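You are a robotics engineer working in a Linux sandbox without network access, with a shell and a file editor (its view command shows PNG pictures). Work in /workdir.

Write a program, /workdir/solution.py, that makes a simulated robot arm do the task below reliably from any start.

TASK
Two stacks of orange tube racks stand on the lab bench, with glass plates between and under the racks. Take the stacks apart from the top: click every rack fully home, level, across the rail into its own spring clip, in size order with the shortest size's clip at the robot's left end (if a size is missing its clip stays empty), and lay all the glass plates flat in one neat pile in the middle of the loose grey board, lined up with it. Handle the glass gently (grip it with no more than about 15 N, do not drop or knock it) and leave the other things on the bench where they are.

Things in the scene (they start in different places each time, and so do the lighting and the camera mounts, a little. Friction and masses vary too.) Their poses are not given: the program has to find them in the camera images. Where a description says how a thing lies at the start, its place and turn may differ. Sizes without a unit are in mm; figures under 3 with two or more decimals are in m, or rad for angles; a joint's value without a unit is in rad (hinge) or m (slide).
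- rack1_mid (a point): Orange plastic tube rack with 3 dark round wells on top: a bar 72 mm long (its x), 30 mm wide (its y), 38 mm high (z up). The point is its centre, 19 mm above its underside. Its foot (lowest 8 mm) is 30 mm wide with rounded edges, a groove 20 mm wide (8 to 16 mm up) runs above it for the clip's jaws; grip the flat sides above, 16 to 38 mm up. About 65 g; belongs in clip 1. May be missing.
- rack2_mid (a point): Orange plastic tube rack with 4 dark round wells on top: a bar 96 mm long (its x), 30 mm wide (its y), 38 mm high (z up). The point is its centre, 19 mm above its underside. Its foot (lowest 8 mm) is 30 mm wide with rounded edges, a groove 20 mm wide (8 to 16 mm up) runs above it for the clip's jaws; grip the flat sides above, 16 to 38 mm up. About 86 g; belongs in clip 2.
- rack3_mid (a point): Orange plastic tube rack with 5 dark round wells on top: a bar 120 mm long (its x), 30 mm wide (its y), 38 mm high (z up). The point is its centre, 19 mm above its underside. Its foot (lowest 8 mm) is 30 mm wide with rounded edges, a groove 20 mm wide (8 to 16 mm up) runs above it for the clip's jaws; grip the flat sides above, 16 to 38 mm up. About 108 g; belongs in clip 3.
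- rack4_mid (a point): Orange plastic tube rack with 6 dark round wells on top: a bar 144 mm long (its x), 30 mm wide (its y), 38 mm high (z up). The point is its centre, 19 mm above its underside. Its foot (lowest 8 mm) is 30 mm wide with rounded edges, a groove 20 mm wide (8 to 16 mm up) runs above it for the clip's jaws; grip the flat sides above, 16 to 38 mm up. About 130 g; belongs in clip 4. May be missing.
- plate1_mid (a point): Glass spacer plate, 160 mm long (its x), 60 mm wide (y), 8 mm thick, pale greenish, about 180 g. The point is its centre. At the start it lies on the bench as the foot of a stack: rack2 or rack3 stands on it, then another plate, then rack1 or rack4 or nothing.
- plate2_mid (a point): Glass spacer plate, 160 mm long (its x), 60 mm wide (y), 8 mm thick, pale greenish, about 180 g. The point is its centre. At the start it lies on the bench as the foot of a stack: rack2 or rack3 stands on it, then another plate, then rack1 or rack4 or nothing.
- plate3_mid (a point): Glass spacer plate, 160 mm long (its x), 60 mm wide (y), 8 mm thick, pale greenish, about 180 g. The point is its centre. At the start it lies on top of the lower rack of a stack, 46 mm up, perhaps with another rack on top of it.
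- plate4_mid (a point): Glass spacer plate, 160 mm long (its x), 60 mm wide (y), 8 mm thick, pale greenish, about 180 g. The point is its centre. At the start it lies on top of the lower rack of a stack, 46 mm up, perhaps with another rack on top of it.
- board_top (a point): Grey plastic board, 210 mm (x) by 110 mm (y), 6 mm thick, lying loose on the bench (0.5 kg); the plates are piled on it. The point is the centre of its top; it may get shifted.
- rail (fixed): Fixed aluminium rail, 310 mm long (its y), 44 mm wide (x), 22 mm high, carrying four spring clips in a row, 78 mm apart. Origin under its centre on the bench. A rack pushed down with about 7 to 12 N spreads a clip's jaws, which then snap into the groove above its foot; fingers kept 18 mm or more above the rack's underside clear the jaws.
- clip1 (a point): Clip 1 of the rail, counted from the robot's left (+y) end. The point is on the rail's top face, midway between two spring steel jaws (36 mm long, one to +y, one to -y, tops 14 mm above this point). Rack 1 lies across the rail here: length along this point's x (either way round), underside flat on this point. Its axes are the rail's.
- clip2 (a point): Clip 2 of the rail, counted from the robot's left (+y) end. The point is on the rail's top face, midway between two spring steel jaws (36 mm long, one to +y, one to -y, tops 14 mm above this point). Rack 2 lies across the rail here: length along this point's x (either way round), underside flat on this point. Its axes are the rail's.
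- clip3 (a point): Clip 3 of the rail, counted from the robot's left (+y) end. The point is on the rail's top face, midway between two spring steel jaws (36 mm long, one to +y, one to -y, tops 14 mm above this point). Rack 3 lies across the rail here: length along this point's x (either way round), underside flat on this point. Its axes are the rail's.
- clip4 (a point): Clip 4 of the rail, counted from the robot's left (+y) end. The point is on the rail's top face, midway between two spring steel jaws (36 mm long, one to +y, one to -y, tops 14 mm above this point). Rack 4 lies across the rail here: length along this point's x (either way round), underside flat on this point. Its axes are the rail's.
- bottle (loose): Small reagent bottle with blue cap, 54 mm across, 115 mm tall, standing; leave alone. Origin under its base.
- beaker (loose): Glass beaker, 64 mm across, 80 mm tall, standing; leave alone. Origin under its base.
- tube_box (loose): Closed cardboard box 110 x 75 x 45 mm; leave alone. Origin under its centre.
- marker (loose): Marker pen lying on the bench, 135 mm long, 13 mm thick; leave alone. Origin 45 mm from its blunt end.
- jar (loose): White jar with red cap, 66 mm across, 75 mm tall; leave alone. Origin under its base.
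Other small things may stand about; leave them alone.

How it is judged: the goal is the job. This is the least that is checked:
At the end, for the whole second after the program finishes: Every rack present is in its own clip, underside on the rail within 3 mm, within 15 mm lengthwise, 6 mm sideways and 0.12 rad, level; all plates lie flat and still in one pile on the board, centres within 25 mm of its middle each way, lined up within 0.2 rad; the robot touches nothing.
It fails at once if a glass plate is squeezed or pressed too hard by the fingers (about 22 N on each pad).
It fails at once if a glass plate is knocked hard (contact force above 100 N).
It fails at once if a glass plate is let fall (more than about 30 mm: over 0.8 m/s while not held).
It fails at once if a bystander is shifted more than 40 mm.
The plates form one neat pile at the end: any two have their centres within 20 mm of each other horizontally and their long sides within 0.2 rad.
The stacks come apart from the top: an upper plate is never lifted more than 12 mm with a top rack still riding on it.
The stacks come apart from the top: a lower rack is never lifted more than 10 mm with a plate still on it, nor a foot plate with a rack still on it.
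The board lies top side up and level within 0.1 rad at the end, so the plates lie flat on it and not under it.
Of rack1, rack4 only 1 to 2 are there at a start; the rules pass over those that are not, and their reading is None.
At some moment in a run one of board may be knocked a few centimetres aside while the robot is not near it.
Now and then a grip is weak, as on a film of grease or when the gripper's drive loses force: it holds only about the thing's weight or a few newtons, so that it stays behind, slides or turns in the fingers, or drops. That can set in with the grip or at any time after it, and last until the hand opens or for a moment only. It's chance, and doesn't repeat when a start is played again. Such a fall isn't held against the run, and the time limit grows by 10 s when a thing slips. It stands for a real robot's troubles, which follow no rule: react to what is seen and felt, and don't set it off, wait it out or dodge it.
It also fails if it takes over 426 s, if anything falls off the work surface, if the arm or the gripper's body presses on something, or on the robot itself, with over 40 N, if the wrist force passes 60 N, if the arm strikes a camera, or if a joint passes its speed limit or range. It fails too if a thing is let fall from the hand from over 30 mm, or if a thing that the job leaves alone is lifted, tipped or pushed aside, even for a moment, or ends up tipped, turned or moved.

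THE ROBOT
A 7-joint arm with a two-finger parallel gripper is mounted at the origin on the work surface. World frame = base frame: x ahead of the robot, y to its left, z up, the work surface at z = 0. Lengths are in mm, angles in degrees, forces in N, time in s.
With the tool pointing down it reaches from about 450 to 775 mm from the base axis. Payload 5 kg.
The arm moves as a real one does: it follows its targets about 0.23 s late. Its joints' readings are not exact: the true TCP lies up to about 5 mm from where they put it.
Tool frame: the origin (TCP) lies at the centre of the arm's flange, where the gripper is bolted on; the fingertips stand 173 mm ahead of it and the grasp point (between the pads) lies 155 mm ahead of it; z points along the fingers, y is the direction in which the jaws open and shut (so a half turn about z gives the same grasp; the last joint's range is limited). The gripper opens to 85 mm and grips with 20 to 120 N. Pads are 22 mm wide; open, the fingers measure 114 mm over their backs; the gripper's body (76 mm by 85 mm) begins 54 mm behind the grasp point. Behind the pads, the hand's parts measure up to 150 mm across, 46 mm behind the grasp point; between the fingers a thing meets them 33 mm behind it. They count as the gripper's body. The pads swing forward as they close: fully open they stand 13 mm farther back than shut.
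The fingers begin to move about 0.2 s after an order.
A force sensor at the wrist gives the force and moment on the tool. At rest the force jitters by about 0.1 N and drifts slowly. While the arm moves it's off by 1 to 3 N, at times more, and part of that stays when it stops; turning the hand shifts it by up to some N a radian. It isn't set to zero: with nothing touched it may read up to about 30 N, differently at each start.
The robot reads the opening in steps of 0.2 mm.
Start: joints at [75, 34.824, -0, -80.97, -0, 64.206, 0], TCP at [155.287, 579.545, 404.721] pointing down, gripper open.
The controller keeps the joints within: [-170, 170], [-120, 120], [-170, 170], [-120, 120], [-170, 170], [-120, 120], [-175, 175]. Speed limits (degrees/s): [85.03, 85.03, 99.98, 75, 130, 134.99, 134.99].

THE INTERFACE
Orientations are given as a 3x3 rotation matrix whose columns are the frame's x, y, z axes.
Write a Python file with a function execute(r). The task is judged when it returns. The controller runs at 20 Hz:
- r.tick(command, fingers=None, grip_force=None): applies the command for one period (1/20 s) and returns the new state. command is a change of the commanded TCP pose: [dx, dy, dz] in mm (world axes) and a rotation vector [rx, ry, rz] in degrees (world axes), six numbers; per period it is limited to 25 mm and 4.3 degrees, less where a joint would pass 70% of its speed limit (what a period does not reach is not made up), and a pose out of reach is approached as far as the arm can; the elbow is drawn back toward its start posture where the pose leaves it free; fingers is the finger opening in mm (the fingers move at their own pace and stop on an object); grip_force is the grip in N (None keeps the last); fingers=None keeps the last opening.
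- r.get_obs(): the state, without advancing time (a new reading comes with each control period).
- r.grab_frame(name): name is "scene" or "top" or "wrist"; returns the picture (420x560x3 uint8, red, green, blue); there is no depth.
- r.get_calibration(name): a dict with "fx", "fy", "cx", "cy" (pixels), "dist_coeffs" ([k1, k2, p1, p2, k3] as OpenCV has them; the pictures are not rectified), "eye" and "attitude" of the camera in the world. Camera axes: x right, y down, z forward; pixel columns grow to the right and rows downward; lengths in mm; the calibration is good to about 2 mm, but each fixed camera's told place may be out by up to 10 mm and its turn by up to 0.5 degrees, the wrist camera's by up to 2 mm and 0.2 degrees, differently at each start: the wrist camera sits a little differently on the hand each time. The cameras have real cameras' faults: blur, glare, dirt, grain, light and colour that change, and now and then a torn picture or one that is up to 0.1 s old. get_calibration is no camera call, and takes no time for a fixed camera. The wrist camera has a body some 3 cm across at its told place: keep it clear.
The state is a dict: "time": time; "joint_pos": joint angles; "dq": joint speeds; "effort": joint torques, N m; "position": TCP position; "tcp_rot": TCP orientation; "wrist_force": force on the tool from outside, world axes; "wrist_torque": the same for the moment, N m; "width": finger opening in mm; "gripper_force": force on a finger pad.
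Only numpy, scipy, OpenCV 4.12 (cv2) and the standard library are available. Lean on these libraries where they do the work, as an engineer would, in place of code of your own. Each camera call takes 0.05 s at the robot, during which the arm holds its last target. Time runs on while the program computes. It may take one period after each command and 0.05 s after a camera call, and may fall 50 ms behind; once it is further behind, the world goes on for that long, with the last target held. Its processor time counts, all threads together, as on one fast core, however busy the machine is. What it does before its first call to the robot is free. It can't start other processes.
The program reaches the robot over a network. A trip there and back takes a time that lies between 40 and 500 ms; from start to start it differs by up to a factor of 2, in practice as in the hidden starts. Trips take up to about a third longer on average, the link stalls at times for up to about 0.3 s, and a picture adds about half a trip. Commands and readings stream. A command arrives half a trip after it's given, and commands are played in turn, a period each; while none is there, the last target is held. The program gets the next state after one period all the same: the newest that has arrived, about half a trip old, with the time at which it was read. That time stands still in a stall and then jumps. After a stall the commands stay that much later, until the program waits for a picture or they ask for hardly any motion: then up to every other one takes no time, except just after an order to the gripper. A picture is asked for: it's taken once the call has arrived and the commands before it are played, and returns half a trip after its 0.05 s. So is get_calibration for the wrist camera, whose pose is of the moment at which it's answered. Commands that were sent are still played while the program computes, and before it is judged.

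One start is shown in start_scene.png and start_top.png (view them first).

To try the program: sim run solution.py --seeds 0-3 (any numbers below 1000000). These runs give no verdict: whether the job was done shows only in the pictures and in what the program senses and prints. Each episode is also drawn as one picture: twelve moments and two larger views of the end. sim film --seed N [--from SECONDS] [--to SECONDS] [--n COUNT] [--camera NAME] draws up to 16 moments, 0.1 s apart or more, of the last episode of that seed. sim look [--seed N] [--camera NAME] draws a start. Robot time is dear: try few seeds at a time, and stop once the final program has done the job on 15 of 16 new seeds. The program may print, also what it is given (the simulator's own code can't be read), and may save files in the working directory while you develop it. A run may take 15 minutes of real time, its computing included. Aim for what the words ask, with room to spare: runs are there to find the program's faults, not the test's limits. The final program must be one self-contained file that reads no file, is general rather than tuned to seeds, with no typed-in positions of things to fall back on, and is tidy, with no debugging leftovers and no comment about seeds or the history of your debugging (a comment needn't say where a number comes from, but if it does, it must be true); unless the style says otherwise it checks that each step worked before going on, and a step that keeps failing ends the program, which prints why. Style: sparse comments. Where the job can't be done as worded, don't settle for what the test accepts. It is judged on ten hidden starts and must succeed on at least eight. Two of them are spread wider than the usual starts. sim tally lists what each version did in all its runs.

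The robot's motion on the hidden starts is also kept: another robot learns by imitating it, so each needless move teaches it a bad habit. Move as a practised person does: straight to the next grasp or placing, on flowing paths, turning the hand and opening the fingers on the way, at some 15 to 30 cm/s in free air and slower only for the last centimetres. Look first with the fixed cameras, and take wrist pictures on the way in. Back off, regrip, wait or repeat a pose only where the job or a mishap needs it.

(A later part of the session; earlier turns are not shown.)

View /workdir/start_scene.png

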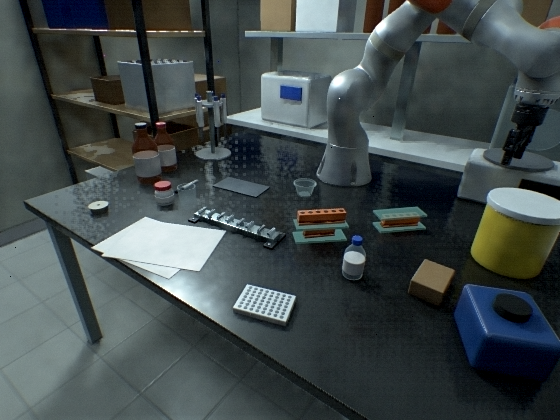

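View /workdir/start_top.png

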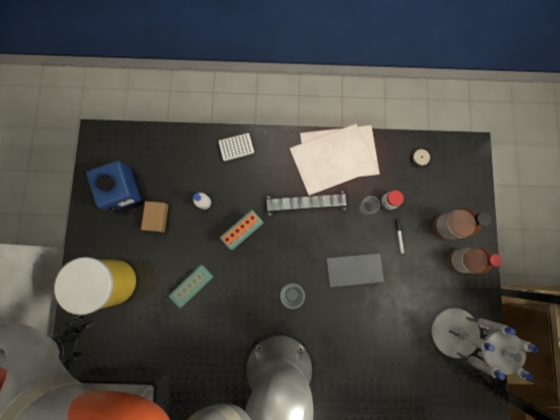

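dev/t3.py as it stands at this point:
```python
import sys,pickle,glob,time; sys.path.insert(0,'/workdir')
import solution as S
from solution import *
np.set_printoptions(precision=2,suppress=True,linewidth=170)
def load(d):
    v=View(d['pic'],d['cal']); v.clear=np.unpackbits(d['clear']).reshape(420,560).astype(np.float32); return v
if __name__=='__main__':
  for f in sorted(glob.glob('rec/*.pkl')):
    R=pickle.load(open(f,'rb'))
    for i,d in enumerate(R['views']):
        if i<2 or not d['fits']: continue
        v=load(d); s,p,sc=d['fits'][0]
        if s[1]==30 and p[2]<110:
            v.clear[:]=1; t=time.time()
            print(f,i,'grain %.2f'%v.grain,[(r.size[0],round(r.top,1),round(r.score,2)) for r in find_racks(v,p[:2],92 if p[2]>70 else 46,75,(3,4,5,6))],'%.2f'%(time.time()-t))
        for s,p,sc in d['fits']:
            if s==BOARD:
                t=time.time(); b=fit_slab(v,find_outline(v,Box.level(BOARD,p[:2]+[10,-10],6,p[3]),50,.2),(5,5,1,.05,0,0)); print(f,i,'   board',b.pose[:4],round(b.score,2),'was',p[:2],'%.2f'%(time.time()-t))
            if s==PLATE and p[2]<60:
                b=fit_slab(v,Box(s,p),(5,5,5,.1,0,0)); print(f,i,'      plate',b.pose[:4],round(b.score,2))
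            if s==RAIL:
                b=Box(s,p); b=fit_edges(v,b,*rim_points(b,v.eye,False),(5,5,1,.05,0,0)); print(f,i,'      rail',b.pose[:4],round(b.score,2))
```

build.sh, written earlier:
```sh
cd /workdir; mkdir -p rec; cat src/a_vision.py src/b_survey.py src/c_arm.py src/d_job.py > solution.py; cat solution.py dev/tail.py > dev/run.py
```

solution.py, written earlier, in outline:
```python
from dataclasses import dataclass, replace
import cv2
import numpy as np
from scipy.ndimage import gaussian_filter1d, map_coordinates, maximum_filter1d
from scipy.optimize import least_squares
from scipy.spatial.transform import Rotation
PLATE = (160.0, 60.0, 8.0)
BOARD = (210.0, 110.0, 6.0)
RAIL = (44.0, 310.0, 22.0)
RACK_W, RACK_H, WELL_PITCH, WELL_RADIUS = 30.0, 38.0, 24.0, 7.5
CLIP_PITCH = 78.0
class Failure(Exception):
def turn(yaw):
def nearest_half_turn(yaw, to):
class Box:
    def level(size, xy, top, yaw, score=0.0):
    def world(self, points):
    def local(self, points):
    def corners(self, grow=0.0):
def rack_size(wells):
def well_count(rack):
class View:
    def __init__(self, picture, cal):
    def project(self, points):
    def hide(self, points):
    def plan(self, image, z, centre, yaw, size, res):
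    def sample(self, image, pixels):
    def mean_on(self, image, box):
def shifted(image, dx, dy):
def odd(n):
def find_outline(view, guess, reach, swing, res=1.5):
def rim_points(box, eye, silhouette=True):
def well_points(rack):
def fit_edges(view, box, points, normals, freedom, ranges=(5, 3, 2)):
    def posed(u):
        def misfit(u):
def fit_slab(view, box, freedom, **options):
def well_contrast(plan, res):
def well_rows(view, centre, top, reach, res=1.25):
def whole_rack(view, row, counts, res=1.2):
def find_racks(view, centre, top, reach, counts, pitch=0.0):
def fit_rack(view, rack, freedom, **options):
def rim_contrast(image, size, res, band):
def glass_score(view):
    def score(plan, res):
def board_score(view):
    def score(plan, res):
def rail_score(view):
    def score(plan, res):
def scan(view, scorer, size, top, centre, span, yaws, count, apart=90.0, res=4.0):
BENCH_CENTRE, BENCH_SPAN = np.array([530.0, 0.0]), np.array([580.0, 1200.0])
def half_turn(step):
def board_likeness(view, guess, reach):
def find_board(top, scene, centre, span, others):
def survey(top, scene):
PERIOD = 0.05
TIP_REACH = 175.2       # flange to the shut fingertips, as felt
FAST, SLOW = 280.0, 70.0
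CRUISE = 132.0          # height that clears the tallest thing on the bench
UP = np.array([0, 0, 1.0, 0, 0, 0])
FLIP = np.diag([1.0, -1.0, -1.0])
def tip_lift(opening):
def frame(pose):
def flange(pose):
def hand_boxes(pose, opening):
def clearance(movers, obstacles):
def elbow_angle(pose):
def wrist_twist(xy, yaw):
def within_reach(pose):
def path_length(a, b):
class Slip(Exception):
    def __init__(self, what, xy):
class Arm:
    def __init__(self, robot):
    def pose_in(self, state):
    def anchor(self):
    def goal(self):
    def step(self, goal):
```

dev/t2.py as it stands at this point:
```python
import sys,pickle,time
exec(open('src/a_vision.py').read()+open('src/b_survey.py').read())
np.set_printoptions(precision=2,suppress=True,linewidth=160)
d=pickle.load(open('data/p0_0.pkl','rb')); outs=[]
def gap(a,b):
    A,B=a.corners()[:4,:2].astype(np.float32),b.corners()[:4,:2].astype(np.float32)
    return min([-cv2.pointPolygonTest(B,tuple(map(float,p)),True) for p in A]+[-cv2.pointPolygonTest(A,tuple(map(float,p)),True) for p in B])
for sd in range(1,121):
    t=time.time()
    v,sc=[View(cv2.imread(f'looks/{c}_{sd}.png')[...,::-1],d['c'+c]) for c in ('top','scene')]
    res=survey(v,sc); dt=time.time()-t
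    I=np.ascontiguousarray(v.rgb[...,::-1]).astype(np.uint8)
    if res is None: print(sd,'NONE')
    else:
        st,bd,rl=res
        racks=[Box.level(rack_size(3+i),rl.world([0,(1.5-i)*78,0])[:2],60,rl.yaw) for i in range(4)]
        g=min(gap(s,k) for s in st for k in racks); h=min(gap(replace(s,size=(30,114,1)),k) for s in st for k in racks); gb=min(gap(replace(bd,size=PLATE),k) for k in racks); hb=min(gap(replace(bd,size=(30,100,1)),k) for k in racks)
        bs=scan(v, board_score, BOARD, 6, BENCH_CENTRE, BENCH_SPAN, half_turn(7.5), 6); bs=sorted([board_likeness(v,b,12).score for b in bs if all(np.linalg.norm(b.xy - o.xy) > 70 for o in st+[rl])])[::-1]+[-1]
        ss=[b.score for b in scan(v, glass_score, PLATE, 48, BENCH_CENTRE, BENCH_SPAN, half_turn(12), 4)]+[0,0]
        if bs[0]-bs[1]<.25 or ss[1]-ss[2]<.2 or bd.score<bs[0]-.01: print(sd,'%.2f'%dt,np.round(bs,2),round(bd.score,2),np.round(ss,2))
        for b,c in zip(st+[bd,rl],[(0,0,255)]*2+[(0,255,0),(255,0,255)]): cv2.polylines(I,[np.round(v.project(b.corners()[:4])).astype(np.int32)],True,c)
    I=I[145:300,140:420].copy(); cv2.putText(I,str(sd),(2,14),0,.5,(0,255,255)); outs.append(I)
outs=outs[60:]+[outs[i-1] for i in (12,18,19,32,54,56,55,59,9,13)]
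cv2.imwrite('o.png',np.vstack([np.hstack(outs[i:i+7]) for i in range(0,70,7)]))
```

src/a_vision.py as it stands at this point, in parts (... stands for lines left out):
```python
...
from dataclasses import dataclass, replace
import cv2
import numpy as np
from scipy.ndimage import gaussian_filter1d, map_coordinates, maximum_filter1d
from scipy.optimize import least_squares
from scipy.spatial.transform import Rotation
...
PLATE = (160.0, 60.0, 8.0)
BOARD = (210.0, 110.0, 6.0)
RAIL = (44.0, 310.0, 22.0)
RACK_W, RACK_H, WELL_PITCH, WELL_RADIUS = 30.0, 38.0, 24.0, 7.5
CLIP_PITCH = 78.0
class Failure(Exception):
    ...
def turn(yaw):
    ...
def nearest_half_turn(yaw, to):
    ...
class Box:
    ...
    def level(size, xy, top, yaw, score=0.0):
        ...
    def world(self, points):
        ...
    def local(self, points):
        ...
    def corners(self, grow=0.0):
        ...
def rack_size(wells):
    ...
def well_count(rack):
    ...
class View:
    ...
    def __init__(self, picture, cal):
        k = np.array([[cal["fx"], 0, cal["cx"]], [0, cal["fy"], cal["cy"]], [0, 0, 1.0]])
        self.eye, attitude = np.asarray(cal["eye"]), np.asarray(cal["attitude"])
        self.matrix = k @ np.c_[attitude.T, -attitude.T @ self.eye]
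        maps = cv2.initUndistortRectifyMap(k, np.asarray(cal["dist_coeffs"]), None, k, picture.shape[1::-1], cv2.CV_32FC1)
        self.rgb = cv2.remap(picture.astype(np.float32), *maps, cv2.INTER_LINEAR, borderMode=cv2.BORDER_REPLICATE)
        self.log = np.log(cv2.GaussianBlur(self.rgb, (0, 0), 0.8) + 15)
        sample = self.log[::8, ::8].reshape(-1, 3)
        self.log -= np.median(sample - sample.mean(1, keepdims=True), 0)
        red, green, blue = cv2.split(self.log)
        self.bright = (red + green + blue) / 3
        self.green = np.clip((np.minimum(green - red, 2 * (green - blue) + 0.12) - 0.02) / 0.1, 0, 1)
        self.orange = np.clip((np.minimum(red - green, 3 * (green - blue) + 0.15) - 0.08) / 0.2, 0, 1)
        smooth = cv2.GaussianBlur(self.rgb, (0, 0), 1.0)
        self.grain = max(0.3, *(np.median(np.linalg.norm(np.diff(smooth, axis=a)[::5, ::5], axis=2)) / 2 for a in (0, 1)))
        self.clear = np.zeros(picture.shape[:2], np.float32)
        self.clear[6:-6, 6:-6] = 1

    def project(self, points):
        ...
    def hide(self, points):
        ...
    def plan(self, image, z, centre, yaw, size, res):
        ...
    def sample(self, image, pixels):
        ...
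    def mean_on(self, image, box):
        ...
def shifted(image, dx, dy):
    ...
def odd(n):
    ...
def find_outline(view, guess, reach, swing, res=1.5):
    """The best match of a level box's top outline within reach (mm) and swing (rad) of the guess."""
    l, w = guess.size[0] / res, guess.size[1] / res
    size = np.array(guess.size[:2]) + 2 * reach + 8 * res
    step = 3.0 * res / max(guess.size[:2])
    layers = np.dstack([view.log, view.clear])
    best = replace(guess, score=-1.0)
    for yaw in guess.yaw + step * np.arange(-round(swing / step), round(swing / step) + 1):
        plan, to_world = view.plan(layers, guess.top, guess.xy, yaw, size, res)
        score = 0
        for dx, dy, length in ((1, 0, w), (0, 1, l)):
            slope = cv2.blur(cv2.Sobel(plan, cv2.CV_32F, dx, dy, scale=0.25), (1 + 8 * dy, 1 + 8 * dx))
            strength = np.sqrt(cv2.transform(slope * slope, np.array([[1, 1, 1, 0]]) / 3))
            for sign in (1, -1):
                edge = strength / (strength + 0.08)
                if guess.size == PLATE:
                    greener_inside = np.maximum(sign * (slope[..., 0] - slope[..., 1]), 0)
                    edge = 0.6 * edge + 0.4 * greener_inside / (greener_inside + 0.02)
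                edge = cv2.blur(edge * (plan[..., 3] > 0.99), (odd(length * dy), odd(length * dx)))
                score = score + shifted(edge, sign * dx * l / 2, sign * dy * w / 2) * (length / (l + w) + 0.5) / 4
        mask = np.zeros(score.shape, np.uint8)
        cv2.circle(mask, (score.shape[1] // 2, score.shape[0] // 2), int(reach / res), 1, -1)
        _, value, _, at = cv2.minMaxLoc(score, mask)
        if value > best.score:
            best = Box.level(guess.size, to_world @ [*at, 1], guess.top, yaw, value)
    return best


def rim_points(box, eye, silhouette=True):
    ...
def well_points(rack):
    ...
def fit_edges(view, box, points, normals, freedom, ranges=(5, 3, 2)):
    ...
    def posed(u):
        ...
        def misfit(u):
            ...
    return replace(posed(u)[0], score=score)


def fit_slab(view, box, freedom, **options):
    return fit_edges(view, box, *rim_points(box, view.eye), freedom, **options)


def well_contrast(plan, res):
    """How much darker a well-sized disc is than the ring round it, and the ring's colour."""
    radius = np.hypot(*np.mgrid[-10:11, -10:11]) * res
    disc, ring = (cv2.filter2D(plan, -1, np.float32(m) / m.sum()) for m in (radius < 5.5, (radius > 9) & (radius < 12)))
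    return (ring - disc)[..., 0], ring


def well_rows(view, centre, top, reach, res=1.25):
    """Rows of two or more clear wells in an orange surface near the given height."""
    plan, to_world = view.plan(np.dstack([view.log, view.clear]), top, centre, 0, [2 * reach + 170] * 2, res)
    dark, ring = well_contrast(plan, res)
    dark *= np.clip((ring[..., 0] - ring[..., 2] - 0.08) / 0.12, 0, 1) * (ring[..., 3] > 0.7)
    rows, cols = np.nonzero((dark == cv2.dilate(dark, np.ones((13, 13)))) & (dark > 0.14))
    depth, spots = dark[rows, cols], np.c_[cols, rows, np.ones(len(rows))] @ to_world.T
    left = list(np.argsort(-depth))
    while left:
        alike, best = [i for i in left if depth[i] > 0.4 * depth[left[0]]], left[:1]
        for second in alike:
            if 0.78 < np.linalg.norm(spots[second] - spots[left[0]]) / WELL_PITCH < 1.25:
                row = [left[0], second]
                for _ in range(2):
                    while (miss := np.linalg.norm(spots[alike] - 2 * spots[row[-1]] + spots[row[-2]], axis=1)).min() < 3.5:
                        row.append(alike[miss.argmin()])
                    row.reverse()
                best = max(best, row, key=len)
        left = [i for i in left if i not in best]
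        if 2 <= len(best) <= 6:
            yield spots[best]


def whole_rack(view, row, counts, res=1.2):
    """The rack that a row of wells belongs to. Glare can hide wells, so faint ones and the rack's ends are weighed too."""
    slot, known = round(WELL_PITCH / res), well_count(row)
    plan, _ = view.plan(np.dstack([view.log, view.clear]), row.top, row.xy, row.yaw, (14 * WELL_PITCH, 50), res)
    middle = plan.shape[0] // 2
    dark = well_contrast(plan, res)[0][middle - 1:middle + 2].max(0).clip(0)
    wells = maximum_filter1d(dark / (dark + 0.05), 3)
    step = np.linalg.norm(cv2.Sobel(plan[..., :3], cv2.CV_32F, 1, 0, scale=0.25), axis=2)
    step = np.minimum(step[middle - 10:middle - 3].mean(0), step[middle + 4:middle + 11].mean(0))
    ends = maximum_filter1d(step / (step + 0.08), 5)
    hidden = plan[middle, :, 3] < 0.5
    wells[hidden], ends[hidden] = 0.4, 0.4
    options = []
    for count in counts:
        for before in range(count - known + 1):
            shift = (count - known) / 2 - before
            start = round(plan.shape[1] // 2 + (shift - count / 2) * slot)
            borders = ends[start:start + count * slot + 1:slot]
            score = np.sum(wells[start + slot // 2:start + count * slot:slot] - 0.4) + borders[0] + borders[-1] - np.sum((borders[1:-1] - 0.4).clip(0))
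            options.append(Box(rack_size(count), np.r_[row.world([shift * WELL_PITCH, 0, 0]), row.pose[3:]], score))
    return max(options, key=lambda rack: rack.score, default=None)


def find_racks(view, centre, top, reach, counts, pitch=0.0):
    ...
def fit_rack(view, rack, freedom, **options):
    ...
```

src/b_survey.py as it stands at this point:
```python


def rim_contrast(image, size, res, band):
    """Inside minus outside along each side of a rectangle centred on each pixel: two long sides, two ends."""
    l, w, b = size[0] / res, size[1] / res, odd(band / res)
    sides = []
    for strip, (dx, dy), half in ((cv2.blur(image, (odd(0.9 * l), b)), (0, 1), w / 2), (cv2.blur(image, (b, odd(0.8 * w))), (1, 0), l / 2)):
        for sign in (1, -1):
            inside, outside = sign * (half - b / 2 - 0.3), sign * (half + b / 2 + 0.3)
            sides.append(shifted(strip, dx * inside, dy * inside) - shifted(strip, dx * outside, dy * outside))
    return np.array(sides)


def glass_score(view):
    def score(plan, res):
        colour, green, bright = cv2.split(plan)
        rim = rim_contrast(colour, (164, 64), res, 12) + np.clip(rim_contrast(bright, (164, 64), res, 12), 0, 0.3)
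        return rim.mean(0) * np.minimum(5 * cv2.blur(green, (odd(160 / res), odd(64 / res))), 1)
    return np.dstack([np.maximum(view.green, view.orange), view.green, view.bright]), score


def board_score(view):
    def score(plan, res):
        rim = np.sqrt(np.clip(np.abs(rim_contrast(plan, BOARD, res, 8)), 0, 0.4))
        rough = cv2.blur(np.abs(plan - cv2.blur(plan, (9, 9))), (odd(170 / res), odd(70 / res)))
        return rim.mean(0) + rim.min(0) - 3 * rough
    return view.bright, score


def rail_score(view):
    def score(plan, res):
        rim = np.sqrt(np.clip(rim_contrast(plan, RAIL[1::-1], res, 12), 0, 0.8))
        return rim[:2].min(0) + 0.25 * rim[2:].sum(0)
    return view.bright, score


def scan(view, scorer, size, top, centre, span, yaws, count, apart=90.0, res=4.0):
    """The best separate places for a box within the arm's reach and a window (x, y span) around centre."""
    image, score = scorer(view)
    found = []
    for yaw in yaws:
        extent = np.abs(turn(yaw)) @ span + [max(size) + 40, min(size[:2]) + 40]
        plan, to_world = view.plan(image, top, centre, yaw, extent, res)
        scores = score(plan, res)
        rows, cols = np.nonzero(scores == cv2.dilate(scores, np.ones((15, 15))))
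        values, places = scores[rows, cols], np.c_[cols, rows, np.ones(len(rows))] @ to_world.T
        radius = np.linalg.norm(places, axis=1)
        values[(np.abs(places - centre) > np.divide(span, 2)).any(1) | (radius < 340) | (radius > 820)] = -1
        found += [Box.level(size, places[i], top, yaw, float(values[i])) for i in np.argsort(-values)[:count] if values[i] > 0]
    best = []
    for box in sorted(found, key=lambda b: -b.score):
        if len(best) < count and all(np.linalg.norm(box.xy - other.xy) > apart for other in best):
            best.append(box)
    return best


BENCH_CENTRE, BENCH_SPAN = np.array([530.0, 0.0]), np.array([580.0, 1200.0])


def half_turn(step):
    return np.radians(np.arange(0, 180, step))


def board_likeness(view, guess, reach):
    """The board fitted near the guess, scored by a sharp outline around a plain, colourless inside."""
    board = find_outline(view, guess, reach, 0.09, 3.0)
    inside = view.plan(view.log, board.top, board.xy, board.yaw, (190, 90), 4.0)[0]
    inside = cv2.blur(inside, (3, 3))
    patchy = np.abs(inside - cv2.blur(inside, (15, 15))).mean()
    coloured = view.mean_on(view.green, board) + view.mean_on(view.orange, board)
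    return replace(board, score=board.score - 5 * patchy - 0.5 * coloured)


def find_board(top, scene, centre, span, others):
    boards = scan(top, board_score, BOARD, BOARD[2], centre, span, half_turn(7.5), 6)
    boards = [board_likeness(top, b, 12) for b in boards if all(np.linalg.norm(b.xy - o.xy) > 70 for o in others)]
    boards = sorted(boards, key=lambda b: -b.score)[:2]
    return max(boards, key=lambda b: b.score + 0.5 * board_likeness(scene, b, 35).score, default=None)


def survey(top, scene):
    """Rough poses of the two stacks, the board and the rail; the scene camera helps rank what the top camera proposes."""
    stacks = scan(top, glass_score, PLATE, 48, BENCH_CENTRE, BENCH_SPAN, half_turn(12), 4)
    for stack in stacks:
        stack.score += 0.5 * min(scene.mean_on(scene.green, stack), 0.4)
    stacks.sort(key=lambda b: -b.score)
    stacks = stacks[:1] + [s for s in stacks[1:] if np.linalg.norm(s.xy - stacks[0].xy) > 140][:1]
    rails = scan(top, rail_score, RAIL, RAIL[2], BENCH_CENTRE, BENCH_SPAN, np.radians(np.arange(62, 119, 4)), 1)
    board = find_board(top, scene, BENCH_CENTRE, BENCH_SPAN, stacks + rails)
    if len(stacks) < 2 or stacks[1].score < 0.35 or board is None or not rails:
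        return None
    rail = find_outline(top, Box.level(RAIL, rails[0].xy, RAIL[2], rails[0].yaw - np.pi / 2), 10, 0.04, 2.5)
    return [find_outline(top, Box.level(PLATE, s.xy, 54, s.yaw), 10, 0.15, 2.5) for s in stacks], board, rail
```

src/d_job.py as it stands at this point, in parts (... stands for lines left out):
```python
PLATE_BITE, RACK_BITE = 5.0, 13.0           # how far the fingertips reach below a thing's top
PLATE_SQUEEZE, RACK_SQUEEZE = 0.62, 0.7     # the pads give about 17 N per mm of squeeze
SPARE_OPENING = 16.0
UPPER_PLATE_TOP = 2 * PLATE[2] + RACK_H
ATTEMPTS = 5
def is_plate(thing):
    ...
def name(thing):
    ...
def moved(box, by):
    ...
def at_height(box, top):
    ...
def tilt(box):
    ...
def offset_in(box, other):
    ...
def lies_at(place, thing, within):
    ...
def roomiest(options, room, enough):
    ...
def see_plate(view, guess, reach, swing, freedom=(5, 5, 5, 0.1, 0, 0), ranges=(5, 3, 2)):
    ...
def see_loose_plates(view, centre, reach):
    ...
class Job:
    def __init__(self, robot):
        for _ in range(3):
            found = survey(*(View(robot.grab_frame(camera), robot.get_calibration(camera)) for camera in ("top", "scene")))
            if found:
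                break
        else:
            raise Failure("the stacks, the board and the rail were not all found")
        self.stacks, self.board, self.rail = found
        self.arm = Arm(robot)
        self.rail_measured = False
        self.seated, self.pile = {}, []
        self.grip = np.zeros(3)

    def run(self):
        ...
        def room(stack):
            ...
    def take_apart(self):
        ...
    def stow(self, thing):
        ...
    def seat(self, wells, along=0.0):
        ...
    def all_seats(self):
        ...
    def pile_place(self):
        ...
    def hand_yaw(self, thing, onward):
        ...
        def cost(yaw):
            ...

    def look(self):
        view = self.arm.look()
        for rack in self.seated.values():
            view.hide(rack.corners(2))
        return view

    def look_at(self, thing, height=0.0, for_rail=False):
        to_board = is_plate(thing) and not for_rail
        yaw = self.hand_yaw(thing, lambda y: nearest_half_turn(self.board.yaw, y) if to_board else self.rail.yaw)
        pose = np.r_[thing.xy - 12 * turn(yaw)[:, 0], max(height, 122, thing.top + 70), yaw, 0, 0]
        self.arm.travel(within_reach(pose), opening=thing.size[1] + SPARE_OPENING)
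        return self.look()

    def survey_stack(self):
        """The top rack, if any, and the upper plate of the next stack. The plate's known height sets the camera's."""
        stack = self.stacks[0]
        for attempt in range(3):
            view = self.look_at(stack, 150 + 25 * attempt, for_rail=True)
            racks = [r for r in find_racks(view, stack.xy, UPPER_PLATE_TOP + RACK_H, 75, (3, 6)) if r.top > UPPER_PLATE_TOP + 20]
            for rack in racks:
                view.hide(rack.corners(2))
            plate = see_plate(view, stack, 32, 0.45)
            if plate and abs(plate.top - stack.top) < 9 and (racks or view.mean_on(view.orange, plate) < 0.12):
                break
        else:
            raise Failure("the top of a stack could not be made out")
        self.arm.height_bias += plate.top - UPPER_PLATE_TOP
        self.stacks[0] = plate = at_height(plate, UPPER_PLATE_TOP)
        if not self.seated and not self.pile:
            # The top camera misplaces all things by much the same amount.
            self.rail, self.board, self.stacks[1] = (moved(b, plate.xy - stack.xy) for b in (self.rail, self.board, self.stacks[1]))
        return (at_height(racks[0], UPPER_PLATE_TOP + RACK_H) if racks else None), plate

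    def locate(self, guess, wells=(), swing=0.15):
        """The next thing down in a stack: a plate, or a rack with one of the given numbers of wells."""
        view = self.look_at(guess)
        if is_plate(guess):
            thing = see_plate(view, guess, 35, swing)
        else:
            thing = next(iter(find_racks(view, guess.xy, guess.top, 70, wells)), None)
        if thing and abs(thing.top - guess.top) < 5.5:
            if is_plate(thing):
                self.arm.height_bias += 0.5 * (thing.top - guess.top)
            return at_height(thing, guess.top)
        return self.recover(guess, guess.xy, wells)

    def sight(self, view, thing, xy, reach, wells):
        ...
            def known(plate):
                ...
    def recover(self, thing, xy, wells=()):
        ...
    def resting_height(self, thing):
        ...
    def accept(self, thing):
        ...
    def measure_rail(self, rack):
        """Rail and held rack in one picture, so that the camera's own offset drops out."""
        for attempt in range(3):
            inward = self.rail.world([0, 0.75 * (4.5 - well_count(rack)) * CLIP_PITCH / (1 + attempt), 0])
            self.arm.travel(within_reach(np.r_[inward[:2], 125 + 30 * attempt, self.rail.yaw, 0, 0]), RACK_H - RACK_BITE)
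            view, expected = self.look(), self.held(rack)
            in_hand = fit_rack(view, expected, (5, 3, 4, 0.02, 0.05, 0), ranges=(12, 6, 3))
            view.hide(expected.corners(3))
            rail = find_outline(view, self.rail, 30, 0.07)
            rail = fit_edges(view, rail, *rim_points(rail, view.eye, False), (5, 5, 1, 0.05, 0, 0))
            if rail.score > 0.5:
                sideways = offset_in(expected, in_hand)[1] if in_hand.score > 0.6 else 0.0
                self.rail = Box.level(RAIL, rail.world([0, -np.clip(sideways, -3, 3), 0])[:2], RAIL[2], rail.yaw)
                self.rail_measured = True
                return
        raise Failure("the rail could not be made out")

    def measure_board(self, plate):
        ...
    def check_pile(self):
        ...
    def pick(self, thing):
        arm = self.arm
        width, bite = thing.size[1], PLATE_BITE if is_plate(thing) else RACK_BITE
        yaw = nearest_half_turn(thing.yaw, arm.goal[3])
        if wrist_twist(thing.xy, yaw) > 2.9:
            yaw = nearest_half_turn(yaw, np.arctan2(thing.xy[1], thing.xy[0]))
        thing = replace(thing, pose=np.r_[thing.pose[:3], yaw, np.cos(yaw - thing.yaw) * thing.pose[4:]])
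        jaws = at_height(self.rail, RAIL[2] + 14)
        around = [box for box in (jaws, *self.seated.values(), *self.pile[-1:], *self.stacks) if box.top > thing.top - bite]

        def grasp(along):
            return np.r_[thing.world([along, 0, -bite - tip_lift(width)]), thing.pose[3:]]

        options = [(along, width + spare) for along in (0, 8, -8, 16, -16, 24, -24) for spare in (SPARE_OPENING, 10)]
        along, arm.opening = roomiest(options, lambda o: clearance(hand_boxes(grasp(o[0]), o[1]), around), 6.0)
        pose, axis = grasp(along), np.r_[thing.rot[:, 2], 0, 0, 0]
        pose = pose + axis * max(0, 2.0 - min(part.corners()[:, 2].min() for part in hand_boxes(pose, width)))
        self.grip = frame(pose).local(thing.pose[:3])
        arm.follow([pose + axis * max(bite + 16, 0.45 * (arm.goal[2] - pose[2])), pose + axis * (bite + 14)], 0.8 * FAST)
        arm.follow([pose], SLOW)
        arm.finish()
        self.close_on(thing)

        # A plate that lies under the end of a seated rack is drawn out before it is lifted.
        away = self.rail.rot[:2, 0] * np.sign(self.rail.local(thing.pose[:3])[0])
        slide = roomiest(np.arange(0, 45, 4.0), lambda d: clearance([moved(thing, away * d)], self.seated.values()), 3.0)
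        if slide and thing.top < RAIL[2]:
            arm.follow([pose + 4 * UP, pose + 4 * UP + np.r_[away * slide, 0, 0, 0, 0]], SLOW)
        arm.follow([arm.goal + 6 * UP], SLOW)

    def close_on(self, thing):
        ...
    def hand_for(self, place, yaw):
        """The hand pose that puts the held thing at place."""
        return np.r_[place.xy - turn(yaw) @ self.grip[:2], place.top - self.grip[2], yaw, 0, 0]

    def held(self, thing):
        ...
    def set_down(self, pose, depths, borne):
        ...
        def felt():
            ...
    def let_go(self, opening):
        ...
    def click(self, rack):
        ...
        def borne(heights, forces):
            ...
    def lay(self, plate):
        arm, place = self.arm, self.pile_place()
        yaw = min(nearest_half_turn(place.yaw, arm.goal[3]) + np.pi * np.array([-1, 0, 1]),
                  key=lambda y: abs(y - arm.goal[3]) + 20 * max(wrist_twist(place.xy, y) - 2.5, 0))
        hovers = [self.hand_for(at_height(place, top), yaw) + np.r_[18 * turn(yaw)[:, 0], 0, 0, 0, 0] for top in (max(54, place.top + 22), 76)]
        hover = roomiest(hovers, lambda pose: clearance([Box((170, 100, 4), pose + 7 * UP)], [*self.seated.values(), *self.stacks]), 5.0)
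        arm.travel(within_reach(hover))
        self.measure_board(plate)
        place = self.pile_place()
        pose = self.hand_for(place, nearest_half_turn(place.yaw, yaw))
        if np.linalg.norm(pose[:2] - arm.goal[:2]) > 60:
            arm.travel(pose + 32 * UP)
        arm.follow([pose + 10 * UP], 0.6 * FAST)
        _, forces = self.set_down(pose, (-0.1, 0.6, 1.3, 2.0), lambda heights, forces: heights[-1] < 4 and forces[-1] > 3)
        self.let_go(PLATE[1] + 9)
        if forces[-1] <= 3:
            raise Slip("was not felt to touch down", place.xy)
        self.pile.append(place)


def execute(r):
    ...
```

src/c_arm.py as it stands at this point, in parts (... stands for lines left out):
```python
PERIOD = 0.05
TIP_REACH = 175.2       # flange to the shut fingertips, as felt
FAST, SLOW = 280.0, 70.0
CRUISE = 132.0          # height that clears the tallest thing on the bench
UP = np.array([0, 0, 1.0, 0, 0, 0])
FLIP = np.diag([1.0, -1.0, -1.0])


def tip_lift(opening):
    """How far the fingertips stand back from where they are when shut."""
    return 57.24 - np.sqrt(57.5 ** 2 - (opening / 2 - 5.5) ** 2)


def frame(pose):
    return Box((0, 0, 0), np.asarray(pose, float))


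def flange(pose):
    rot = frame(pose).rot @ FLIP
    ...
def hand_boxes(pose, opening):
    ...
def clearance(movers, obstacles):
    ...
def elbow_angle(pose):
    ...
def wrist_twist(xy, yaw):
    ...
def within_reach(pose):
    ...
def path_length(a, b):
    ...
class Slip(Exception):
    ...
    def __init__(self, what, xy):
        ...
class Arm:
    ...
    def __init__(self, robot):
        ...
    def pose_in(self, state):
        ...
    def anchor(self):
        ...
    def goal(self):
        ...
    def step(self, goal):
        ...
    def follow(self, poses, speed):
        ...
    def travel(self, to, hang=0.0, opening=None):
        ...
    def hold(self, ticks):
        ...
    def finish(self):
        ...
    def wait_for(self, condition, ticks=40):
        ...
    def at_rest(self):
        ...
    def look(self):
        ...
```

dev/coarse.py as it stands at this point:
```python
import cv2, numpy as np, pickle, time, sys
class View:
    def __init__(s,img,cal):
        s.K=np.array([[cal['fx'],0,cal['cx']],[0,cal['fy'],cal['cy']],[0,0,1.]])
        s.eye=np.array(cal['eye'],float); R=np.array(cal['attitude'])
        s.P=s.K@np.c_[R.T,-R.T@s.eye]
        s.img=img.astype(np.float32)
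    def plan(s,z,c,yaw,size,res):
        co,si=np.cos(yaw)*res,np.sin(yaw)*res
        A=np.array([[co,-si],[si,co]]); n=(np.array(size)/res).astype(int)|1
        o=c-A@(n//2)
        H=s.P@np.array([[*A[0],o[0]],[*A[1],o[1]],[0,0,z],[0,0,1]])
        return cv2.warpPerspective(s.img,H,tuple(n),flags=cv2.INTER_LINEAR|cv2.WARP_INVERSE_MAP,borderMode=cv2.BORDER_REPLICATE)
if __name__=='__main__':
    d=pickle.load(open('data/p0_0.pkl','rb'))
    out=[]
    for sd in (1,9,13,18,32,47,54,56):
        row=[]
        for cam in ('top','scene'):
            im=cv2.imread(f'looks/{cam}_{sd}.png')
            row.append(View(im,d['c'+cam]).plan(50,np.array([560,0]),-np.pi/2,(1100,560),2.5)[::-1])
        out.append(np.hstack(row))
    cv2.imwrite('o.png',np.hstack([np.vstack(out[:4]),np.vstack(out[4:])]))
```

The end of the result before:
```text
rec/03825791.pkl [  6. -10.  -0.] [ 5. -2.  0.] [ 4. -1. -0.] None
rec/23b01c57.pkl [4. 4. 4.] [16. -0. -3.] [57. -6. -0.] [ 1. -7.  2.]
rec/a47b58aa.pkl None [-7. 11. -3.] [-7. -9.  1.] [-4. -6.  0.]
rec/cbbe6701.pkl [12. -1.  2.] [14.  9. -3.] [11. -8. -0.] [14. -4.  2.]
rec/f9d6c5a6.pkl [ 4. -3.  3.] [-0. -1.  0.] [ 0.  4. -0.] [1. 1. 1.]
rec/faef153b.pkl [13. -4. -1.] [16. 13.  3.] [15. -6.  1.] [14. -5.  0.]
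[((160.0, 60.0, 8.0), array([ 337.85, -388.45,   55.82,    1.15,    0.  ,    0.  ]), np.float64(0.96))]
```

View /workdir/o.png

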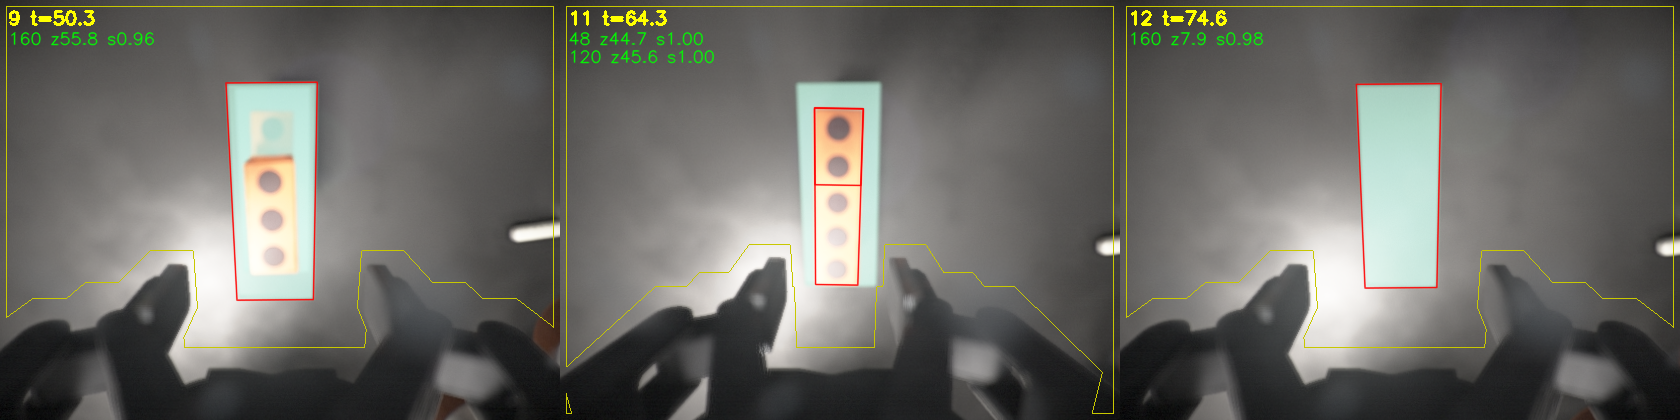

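```bash
cd /workdir; cat > dev/ed.py <<'E'
def sub(f,a,b):
    s=open(f).read(); assert a in s,a; open(f,'w').write(s.replace(a,b))
def between(f,a,b,new):
    s=open(f).read(); i=s.index(a); j=s.index(b,i); open(f,'w').write(s[:i]+new+s[j:])
A='src/a_vision.py'; B='src/b_survey.py'; C='src/c_arm.py'; D='src/d_job.py'; T='dev/tail.py'
E
python - <<'E'
exec(open('dev/ed.py').read())
between(A,'def well_contrast(','    left = list(','''def well_contrast(plan, res):
    """How much darker a well-sized disc is than the dimmest side of the ring round it."""
    y, x = np.mgrid[-10:11, -10:11] * res
    radius = np.hypot(x, y)
    ring = (radius > 9) & (radius < 12)
    shade = cv2.transform(plan[..., :3], np.array([[0.7, 0.3, 0.0]]))
    disc, *sides = (cv2.filter2D(shade, -1, np.float32(m) / m.sum()) for m in (radius < 5.5, *(ring & (a > 0.7 * radius) for a in (x, -x, y, -y))))
    return np.min(sides, axis=0) - disc


def well_rows(view, centre, top, reach, res=1.25):
    """Rows of two or more wells near the given height. Colour is not asked for: glare bleaches the racks."""
    plan, to_world = view.plan(np.dstack([view.log, view.clear]), top, centre, 0, [2 * reach + 150] * 2, res)
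    dark = well_contrast(plan, res) * (plan[..., 3] > 0.5)
    rows, cols = np.nonzero((dark == cv2.dilate(dark, np.ones((13, 13)))) & (dark > 0.06))
    depth, spots = dark[rows, cols], np.c_[cols, rows, np.ones(len(rows))] @ to_world.T
''')
sub(A,"list(np.argsort(-depth))","list(np.argsort(-depth)[:40])")
sub(A,"depth[i] > 0.4 * depth","depth[i] > 0.3 * depth")
sub(A,"well_contrast(plan, res)[0][middle","well_contrast(plan, res)[middle")
sub(A,"dark / (dark + 0.05)","dark / (dark + 0.04)")
sub(A,"edge = cv2.blur(edge * (plan[..., 3] > 0.99), (odd","edge[plan[..., 3] < 0.99] = 0.38\n                edge = cv2.blur(edge, (odd")
sub(A,"        mask = np.zeros(score.shape","""        if guess.size == PLATE:
            score += 0.15 * cv2.blur(view.plan(view.coloured, guess.top, guess.xy, yaw, size, res)[0], (odd(l), odd(w)))
        mask = np.zeros(score.shape""")
sub(A,"        smooth = cv2.G","        self.coloured = np.maximum(self.green, self.orange)\n        smooth = cv2.G")
sub(B,"np.maximum(view.green, view.orange)","view.coloured")
sub(B,"coloured = view.mean_on(view.green, board) + view.mean_on(view.orange, board)","coloured = view.mean_on(view.coloured, board)")
sub(D,'''            found = survey(*(View(robot.grab_frame(camera), robot.get_calibration(camera)) for camera in ("top", "scene")))
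''','''            self.overview, scene = (View(robot.grab_frame(camera), robot.get_calibration(camera)) for camera in ("top", "scene"))
            found = survey(self.overview, scene)
''')
sub(D,"def look_at(self, thing, height=0.0, for_rail=False):","def look_at(self, thing, height=0.0, for_rail=False, aside=0.0):")
sub(D,"thing.xy - 12 * turn(yaw)[:, 0], max","thing.xy + turn(yaw) @ [-12, aside], max")
between(D,"        stack = self.stacks[0]\n","    def locate(",'''        stack = self.stacks[0]
        rack_expected = self.overview.mean_on(self.overview.orange, replace(stack, size=(150, 56, 0))) > 0.14
        for aside in (0, 45, -45):
            view = self.look_at(stack, 150 + abs(aside), True, aside)
            racks = [r for r in find_racks(view, stack.xy, UPPER_PLATE_TOP + RACK_H, 75, (3, 6)) if r.top > UPPER_PLATE_TOP + 20]
            for rack in racks:
                view.hide(rack.corners(1))
            plate = see_plate(view, stack, 35, 0.45)
            plate = plate if plate and abs(plate.top - stack.top) < 9 else None
            if racks or plate and not rack_expected:
                break
        if not racks and not plate:
            raise Failure("the top of a stack could not be made out")
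        self.arm.height_bias += 0.7 * (plate.top - UPPER_PLATE_TOP if plate else racks[0].top - UPPER_PLATE_TOP - RACK_H)
        self.stacks[0] = plate = at_height(plate or stack, UPPER_PLATE_TOP)
        if not self.seated:
            self.correct_overview(0.6 * (plate.xy - stack.xy))
        return (at_height(racks[0], UPPER_PLATE_TOP + RACK_H) if racks else None), plate

    def correct_overview(self, error):
        """The top camera misplaces all things by much the same amount: shift those not yet seen from close by."""
        self.rail = moved(self.rail, error)
        self.stacks[1:] = [moved(stack, error) for stack in self.stacks[1:]]
        if not self.pile:
            self.board = moved(self.board, error)

''')
sub(D,"                self.rail = Box.level(RAIL, rail.world(","                self.correct_overview(rail.xy - self.rail.xy)\n                self.rail = Box.level(RAIL, rail.world(")
sub(D,"np.r_[18 * turn(yaw)","np.r_[12 * turn(yaw)")
sub(D,"thing = see_plate(view, guess, 35, swing)","thing = see_plate(view, guess, 35, swing)")
sub(D,"swing=0.15):","swing=0.4):")
sub(C,"def frame(pose):",'''def sag(xy):
    """How much lower the fingertips are than the joints say: the arm gives as it reaches out."""
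    return 0.003 * (np.linalg.norm(xy) - 510)


def frame(pose):''')
sub(D,"        arm.follow([pose + axis * max(bite","        pose[2] += sag(thing.xy)\n        arm.follow([pose + axis * max(bite")
sub(D,"place.top - self.grip[2], yaw","place.top - self.grip[2] + sag(place.xy), yaw")
E
sh dev/build.sh; cat > dev/t6.py <<'E'
import sys; sys.path.insert(0,'dev')
from t3 import *
from solution import Arm
for f in sorted(glob.glob('rec/*.pkl')):
    R=pickle.load(open(f,'rb')); V=R['views']
    top,sc=[View(d['pic'],d['cal']) for d in V[:2]]; st,bd,rl=survey(top,sc); print(f)
    for s in st:
        c=[(i,d) for i,d in enumerate(V) if i>1 and np.linalg.norm(d['cal']['eye'][:2]-s.xy)<90 and d['cal']['eye'][2]>285]
        for i,d in c[:3]:
            v=View(d['pic'],d['cal']); v.clear[350:]=0; v.clear[255:,:195]=0; v.clear[255:,365:]=0; t=time.time()
            rk=find_racks(v,s.xy,92,75,(3,6)); t=time.time()-t
            for r in rk:
                if r.top>74: v.hide(r.corners(1))
            p=see_plate(v,s,35,.45)
            print('  ',i,'top orange %.2f'%top.mean_on(top.orange,replace(s,size=(150,56,0))),[(r.size[0],round(r.top),round(float(r.score),2)) for r in rk],'%.2f'%t,p and (p.pose[:4],round(float(p.score),2)))
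E
python dev/t6.py; python dev/t3.py | grep -v "plate\|rail"; python - <<'E'
import sys; sys.path.insert(0,'dev')
from t3 import *
d=pickle.load(open('data/p0_0.pkl','rb')); o=[]
for sd in range(1,121):
    v,sc=[View(cv2.imread(f'looks/{c}_{sd}.png')[...,::-1],d['c'+c]) for c in ('top','scene')]
    o+=[v.mean_on(v.orange,replace(s,size=(150,56,0))) for s in survey(v,sc)[0]]
print(np.sort(o))
E
```

```text
rec/03825791.pkl
   10 top orange 0.00 [(144.0, 46, 0.83)] 0.07 (array([ 454.7 , -301.91,   52.88,    1.88]), 1.0)
   14 top orange 0.00 [(144.0, 48, 0.86)] 0.07 None
   2 top orange 0.51 [(144.0, 94, 1.0)] 0.07 (array([440.14,   3.44,  56.87,   1.94]), 0.96)
   7 top orange 0.51 [(144.0, 48, 0.72)] 0.08 None
rec/23b01c57.pkl
   9 top orange 0.00 [(144.0, 47, 0.67)] 0.05 (array([396.02, 279.52,  53.69,   2.44]), 1.0)
   2 top orange 0.08 [(144.0, 97, 0.98)] 0.05 (array([679.02, 131.85,  57.36,   2.78]), 1.0)
rec/a47b58aa.pkl
   11 top orange 0.24 [(144.0, 95, 1.0)] 0.09 (array([ 326.73, -343.42,   54.34,   -0.1 ]), 0.8)
   12 top orange 0.24 [(144.0, 95, 1.0)] 0.05 (array([ 327.16, -343.23,   53.34,   -0.1 ]), 0.94)
   13 top orange 0.24 [(144.0, 95, 1.0)] 0.06 (array([ 327.37, -343.17,   54.07,   -0.1 ]), 0.93)
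   2 top orange 0.21 [(72.0, 94, 1.0)] 0.05 (array([331.38, 329.06,  54.94,   0.62]), 1.0)
rec/cbbe6701.pkl
   9 top orange 0.00 [(144.0, 48, 0.83)] 0.12 (array([471.59,  31.03,  53.87,   1.96]), 1.0)
   2 top orange 0.24 [(72.0, 93, 1.0)] 0.07 (array([492.14, 297.57,  54.15,   2.58]), 1.0)
rec/f9d6c5a6.pkl
   2 top orange 0.63 [(144.0, 95, 1.0)] 0.05 (array([441.45, -91.47,  56.2 ,   1.17]), 0.98)
   9 top orange 0.35 [(72.0, 94, 1.0)] 0.06 (array([ 337.85, -388.45,   55.82,    1.15]), 0.96)
rec/faef153b.pkl
   10 top orange 0.09 [(72.0, 93, 1.0)] 0.10 (array([536.42, -68.09,  53.37,  -0.01]), 0.94)
   2 top orange 0.09 [(144.0, 94, 1.0)] 0.05 (array([407.63, 253.51,  55.62,   0.78]), 1.0)
rec/03825791.pkl 2 grain 0.31 [(144.0, np.float64(93.6), np.float64(1.0))] 0.09
rec/03825791.pkl 5    board [383.71 265.18   5.59   1.48] 1.0 was [383.71 265.17] 0.05
rec/03825791.pkl 6 grain 0.33 [(96.0, np.float64(44.6), np.float64(1.0))] 0.07
rec/03825791.pkl 7 grain 0.34 [(96.0, np.float64(48.2), np.float64(1.0))] 0.08
rec/03825791.pkl 9    board [383.09 266.38   5.29   1.48] 1.0 was [383.08 266.37] 0.05
rec/03825791.pkl 11    board [390.31 284.63   5.41   1.48] 0.57 was [388.92 281.13] 0.05
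rec/03825791.pkl 12    board [394.83 280.22   8.66   1.48] 1.0 was [393.81 280.24] 0.05
rec/03825791.pkl 13 grain 0.36 [(120.0, np.float64(46.0), np.float64(1.0))] 0.09
rec/03825791.pkl 14 grain 0.36 [(120.0, np.float64(47.8), np.float64(1.0))] 0.09
rec/03825791.pkl 16    board [391.9  283.71   6.     1.48] 0.68 was [391.22 276.71] 0.05
rec/03825791.pkl 17    board [393.48 280.12   5.77   1.48] 1.0 was [393.51 280.12] 0.05
rec/03825791.pkl 18    board [392.06 282.54   8.56   1.48] 1.0 was [392.06 282.56] 0.05
rec/23b01c57.pkl 2 grain 0.30 [(144.0, np.float64(96.7), np.float64(0.98))] 0.11
rec/23b01c57.pkl 5    board [ 532.82 -239.5     6.17    1.7 ] 0.89 was [ 532.82 -239.5 ] 0.05
rec/23b01c57.pkl 6 grain 0.30 [(120.0, np.float64(46.9), np.float64(1.0))] 0.09
rec/23b01c57.pkl 8    board [ 533.04 -239.86    6.27    1.7 ] 0.97 was [ 533.04 -239.85] 0.05
rec/23b01c57.pkl 10    board [ 533.16 -239.87    6.5     1.7 ] 0.97 was [ 533.16 -239.87] 0.05
rec/23b01c57.pkl 11 grain 0.30 [(96.0, np.float64(46.7), np.float64(1.0))] 0.05
rec/23b01c57.pkl 13    board [ 533.22 -239.87    6.26    1.7 ] 0.97 was [ 533.22 -239.87] 0.05
rec/23b01c57.pkl 14    board [ 533.73 -239.58    6.63    1.7 ] 1.0 was [ 533.73 -239.58] 0.05
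rec/a47b58aa.pkl 2 grain 0.41 [(72.0, np.float64(94.2), np.float64(1.0))] 0.05
rec/a47b58aa.pkl 5    board [442.24 -98.25   6.26   1.32] 1.0 was [453.45 -54.17] 0.05
rec/a47b58aa.pkl 6    board [441.05 -98.79   5.67   1.32] 1.0 was [441.05 -98.79] 0.05
rec/a47b58aa.pkl 7 grain 0.44 [(96.0, np.float64(47.6), np.float64(1.0))] 0.05
rec/a47b58aa.pkl 9    board [ 425.   -115.88    5.86    1.32] 1.0 was [438.18 -63.98] 0.05
rec/a47b58aa.pkl 10    board [ 423.81 -116.51    5.69    1.32] 1.0 was [ 423.79 -116.51] 0.05
rec/a47b58aa.pkl 11 grain 0.46 [(144.0, np.float64(94.5), np.float64(1.0))] 0.10
rec/a47b58aa.pkl 12 grain 0.44 [(144.0, np.float64(94.7), np.float64(1.0))] 0.05
rec/a47b58aa.pkl 13 grain 0.44 [(144.0, np.float64(95.4), np.float64(1.0))] 0.05
rec/cbbe6701.pkl 2 grain 0.31 [(72.0, np.float64(93.4), np.float64(1.0))] 0.09
rec/cbbe6701.pkl 5    board [ 436.66 -328.41    6.1     1.57] 1.0 was [ 436.64 -328.41] 0.04
rec/cbbe6701.pkl 6 grain 0.40 [(96.0, np.float64(46.4), np.float64(1.0))] 0.11
rec/cbbe6701.pkl 8    board [ 436.25 -328.27    6.29    1.57] 1.0 was [ 436.23 -328.27] 0.05
rec/cbbe6701.pkl 10    board [ 436.22 -329.99    5.87    1.57] 1.0 was [ 436.19 -329.98] 0.05
rec/cbbe6701.pkl 11 grain 0.45 [(120.0, np.float64(46.4), np.float64(1.0))] 0.15
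rec/cbbe6701.pkl 13    board [ 436.22 -330.17    6.05    1.57] 1.0 was [ 436.19 -330.14] 0.04
rec/f9d6c5a6.pkl 2 grain 0.34 [(144.0, np.float64(94.7), np.float64(1.0))] 0.08
rec/f9d6c5a6.pkl 5    board [566.8  349.89   6.49   1.44] 1.0 was [566.8  349.89] 0.05
rec/f9d6c5a6.pkl 6 grain 0.31 [(96.0, np.float64(46.8), np.float64(1.0))] 0.07
rec/f9d6c5a6.pkl 8    board [575.96 365.69   7.2    1.44] 1.0 was [575.96 365.69] 0.05
rec/f9d6c5a6.pkl 10    board [576.16 365.87   6.1    1.44] 1.0 was [576.16 365.87] 0.05
rec/f9d6c5a6.pkl 11 grain 0.32 [(120.0, np.float64(45.6), np.float64(1.0))] 0.10
rec/f9d6c5a6.pkl 13    board [576.28 369.16   6.07   1.43] 0.82 was [575.92 365.61] 0.06
rec/faef153b.pkl 2 grain 0.63 [(144.0, np.float64(93.6), np.float64(1.0))] 0.08
rec/faef153b.pkl 5    board [ 505.11 -302.11    5.67    1.59] 1.0 was [ 503.99 -255.36] 0.06
rec/faef153b.pkl 6    board [ 504.92 -301.59    5.53    1.59] 1.0 was [ 504.92 -301.59] 0.06
rec/faef153b.pkl 7 grain 0.66 [(120.0, np.float64(45.9), np.float64(1.0))] 0.10
rec/faef153b.pkl 9    board [ 498.21 -287.17    5.32    1.59] 1.0 was [ 498.21 -287.18] 0.06
rec/faef153b.pkl 10 grain 0.55 [(72.0, np.float64(92.6), np.float64(1.0))] 0.16
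rec/faef153b.pkl 12    board [ 495.52 -283.95    6.13    1.59] 1.0 was [ 495.42 -287.14] 0.06
rec/faef153b.pkl 13    board [ 497.14 -284.68    9.1     1.58] 0.88 was [ 497.17 -284.69] 0.06
rec/faef153b.pkl 14 grain 0.60 [(96.0, np.float64(46.9), np.float64(1.0))] 0.16
rec/faef153b.pkl 16    board [ 498.08 -284.12    5.74    1.59] 0.43 was [ 498.09 -284.05] 0.05
rec/faef153b.pkl 17    board [ 496.34 -286.71   10.97    1.59] 1.0 was [ 496.18 -286.74] 0.05
rec/faef153b.pkl 18    board [ 498.17 -287.58    7.71    1.59] 1.0 was [ 498.17 -287.58] 0.05
[0.   0.   0.   0.   0.   0.   0.   0.   0.   0.   0.   0.   0.   0.   0.   0.   0.   0.   0.   0.   0.   0.   0.   0.   0.   0.   0.   0.   0.   0.   0.   0.   0.
 0.   0.   0.   0.   0.   0.   0.   0.   0.   0.   0.   0.   0.   0.   0.   0.   0.   0.   0.   0.   0.   0.   0.   0.   0.   0.02 0.04 0.06 0.08 0.08 0.09 0.13 0.14
 0.16 0.16 0.18 0.18 0.19 0.2  0.22 0.22 0.22 0.23 0.23 0.23 0.25 0.25 0.26 0.26 0.26 0.26 0.27 0.27 0.27 0.27 0.28 0.28 0.28 0.28 0.28 0.28 0.29 0.29 0.29 0.29 0.29
 0.3  0.3  0.3  0.31 0.31 0.31 0.31 0.31 0.31 0.31 0.31 0.31 0.31 0.31 0.31 0.31 0.31 0.31 0.32 0.32 0.32 0.32 0.32 0.32 0.33 0.33 0.33 0.33 0.33 0.33 0.33 0.33 0.33
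 0.33 0.33 0.33 0.33 0.34 0.34 0.34 0.34 0.34 0.34 0.34 0.34 0.34 0.34 0.34 0.34 0.34 0.34 0.34 0.34 0.35 0.35 0.35 0.35 0.35 0.35 0.35 0.36 0.36 0.37 0.37 0.38 0.38
 0.39 0.39 0.4  0.41 0.42 0.43 0.43 0.44 0.44 0.44 0.45 0.47 0.48 0.49 0.49 0.49 0.5  0.5  0.51 0.51 0.51 0.51 0.51 0.52 0.52 0.53 0.53 0.53 0.53 0.53 0.53 0.53 0.53
 0.53 0.53 0.54 0.54 0.54 0.54 0.54 0.54 0.54 0.54 0.54 0.54 0.54 0.55 0.56 0.56 0.56 0.57 0.57 0.57 0.57 0.57 0.58 0.58 0.58 0.58 0.58 0.58 0.58 0.59 0.59 0.59 0.6
 0.6  0.6  0.61 0.62 0.62 0.63 0.63 0.63 0.65]
```

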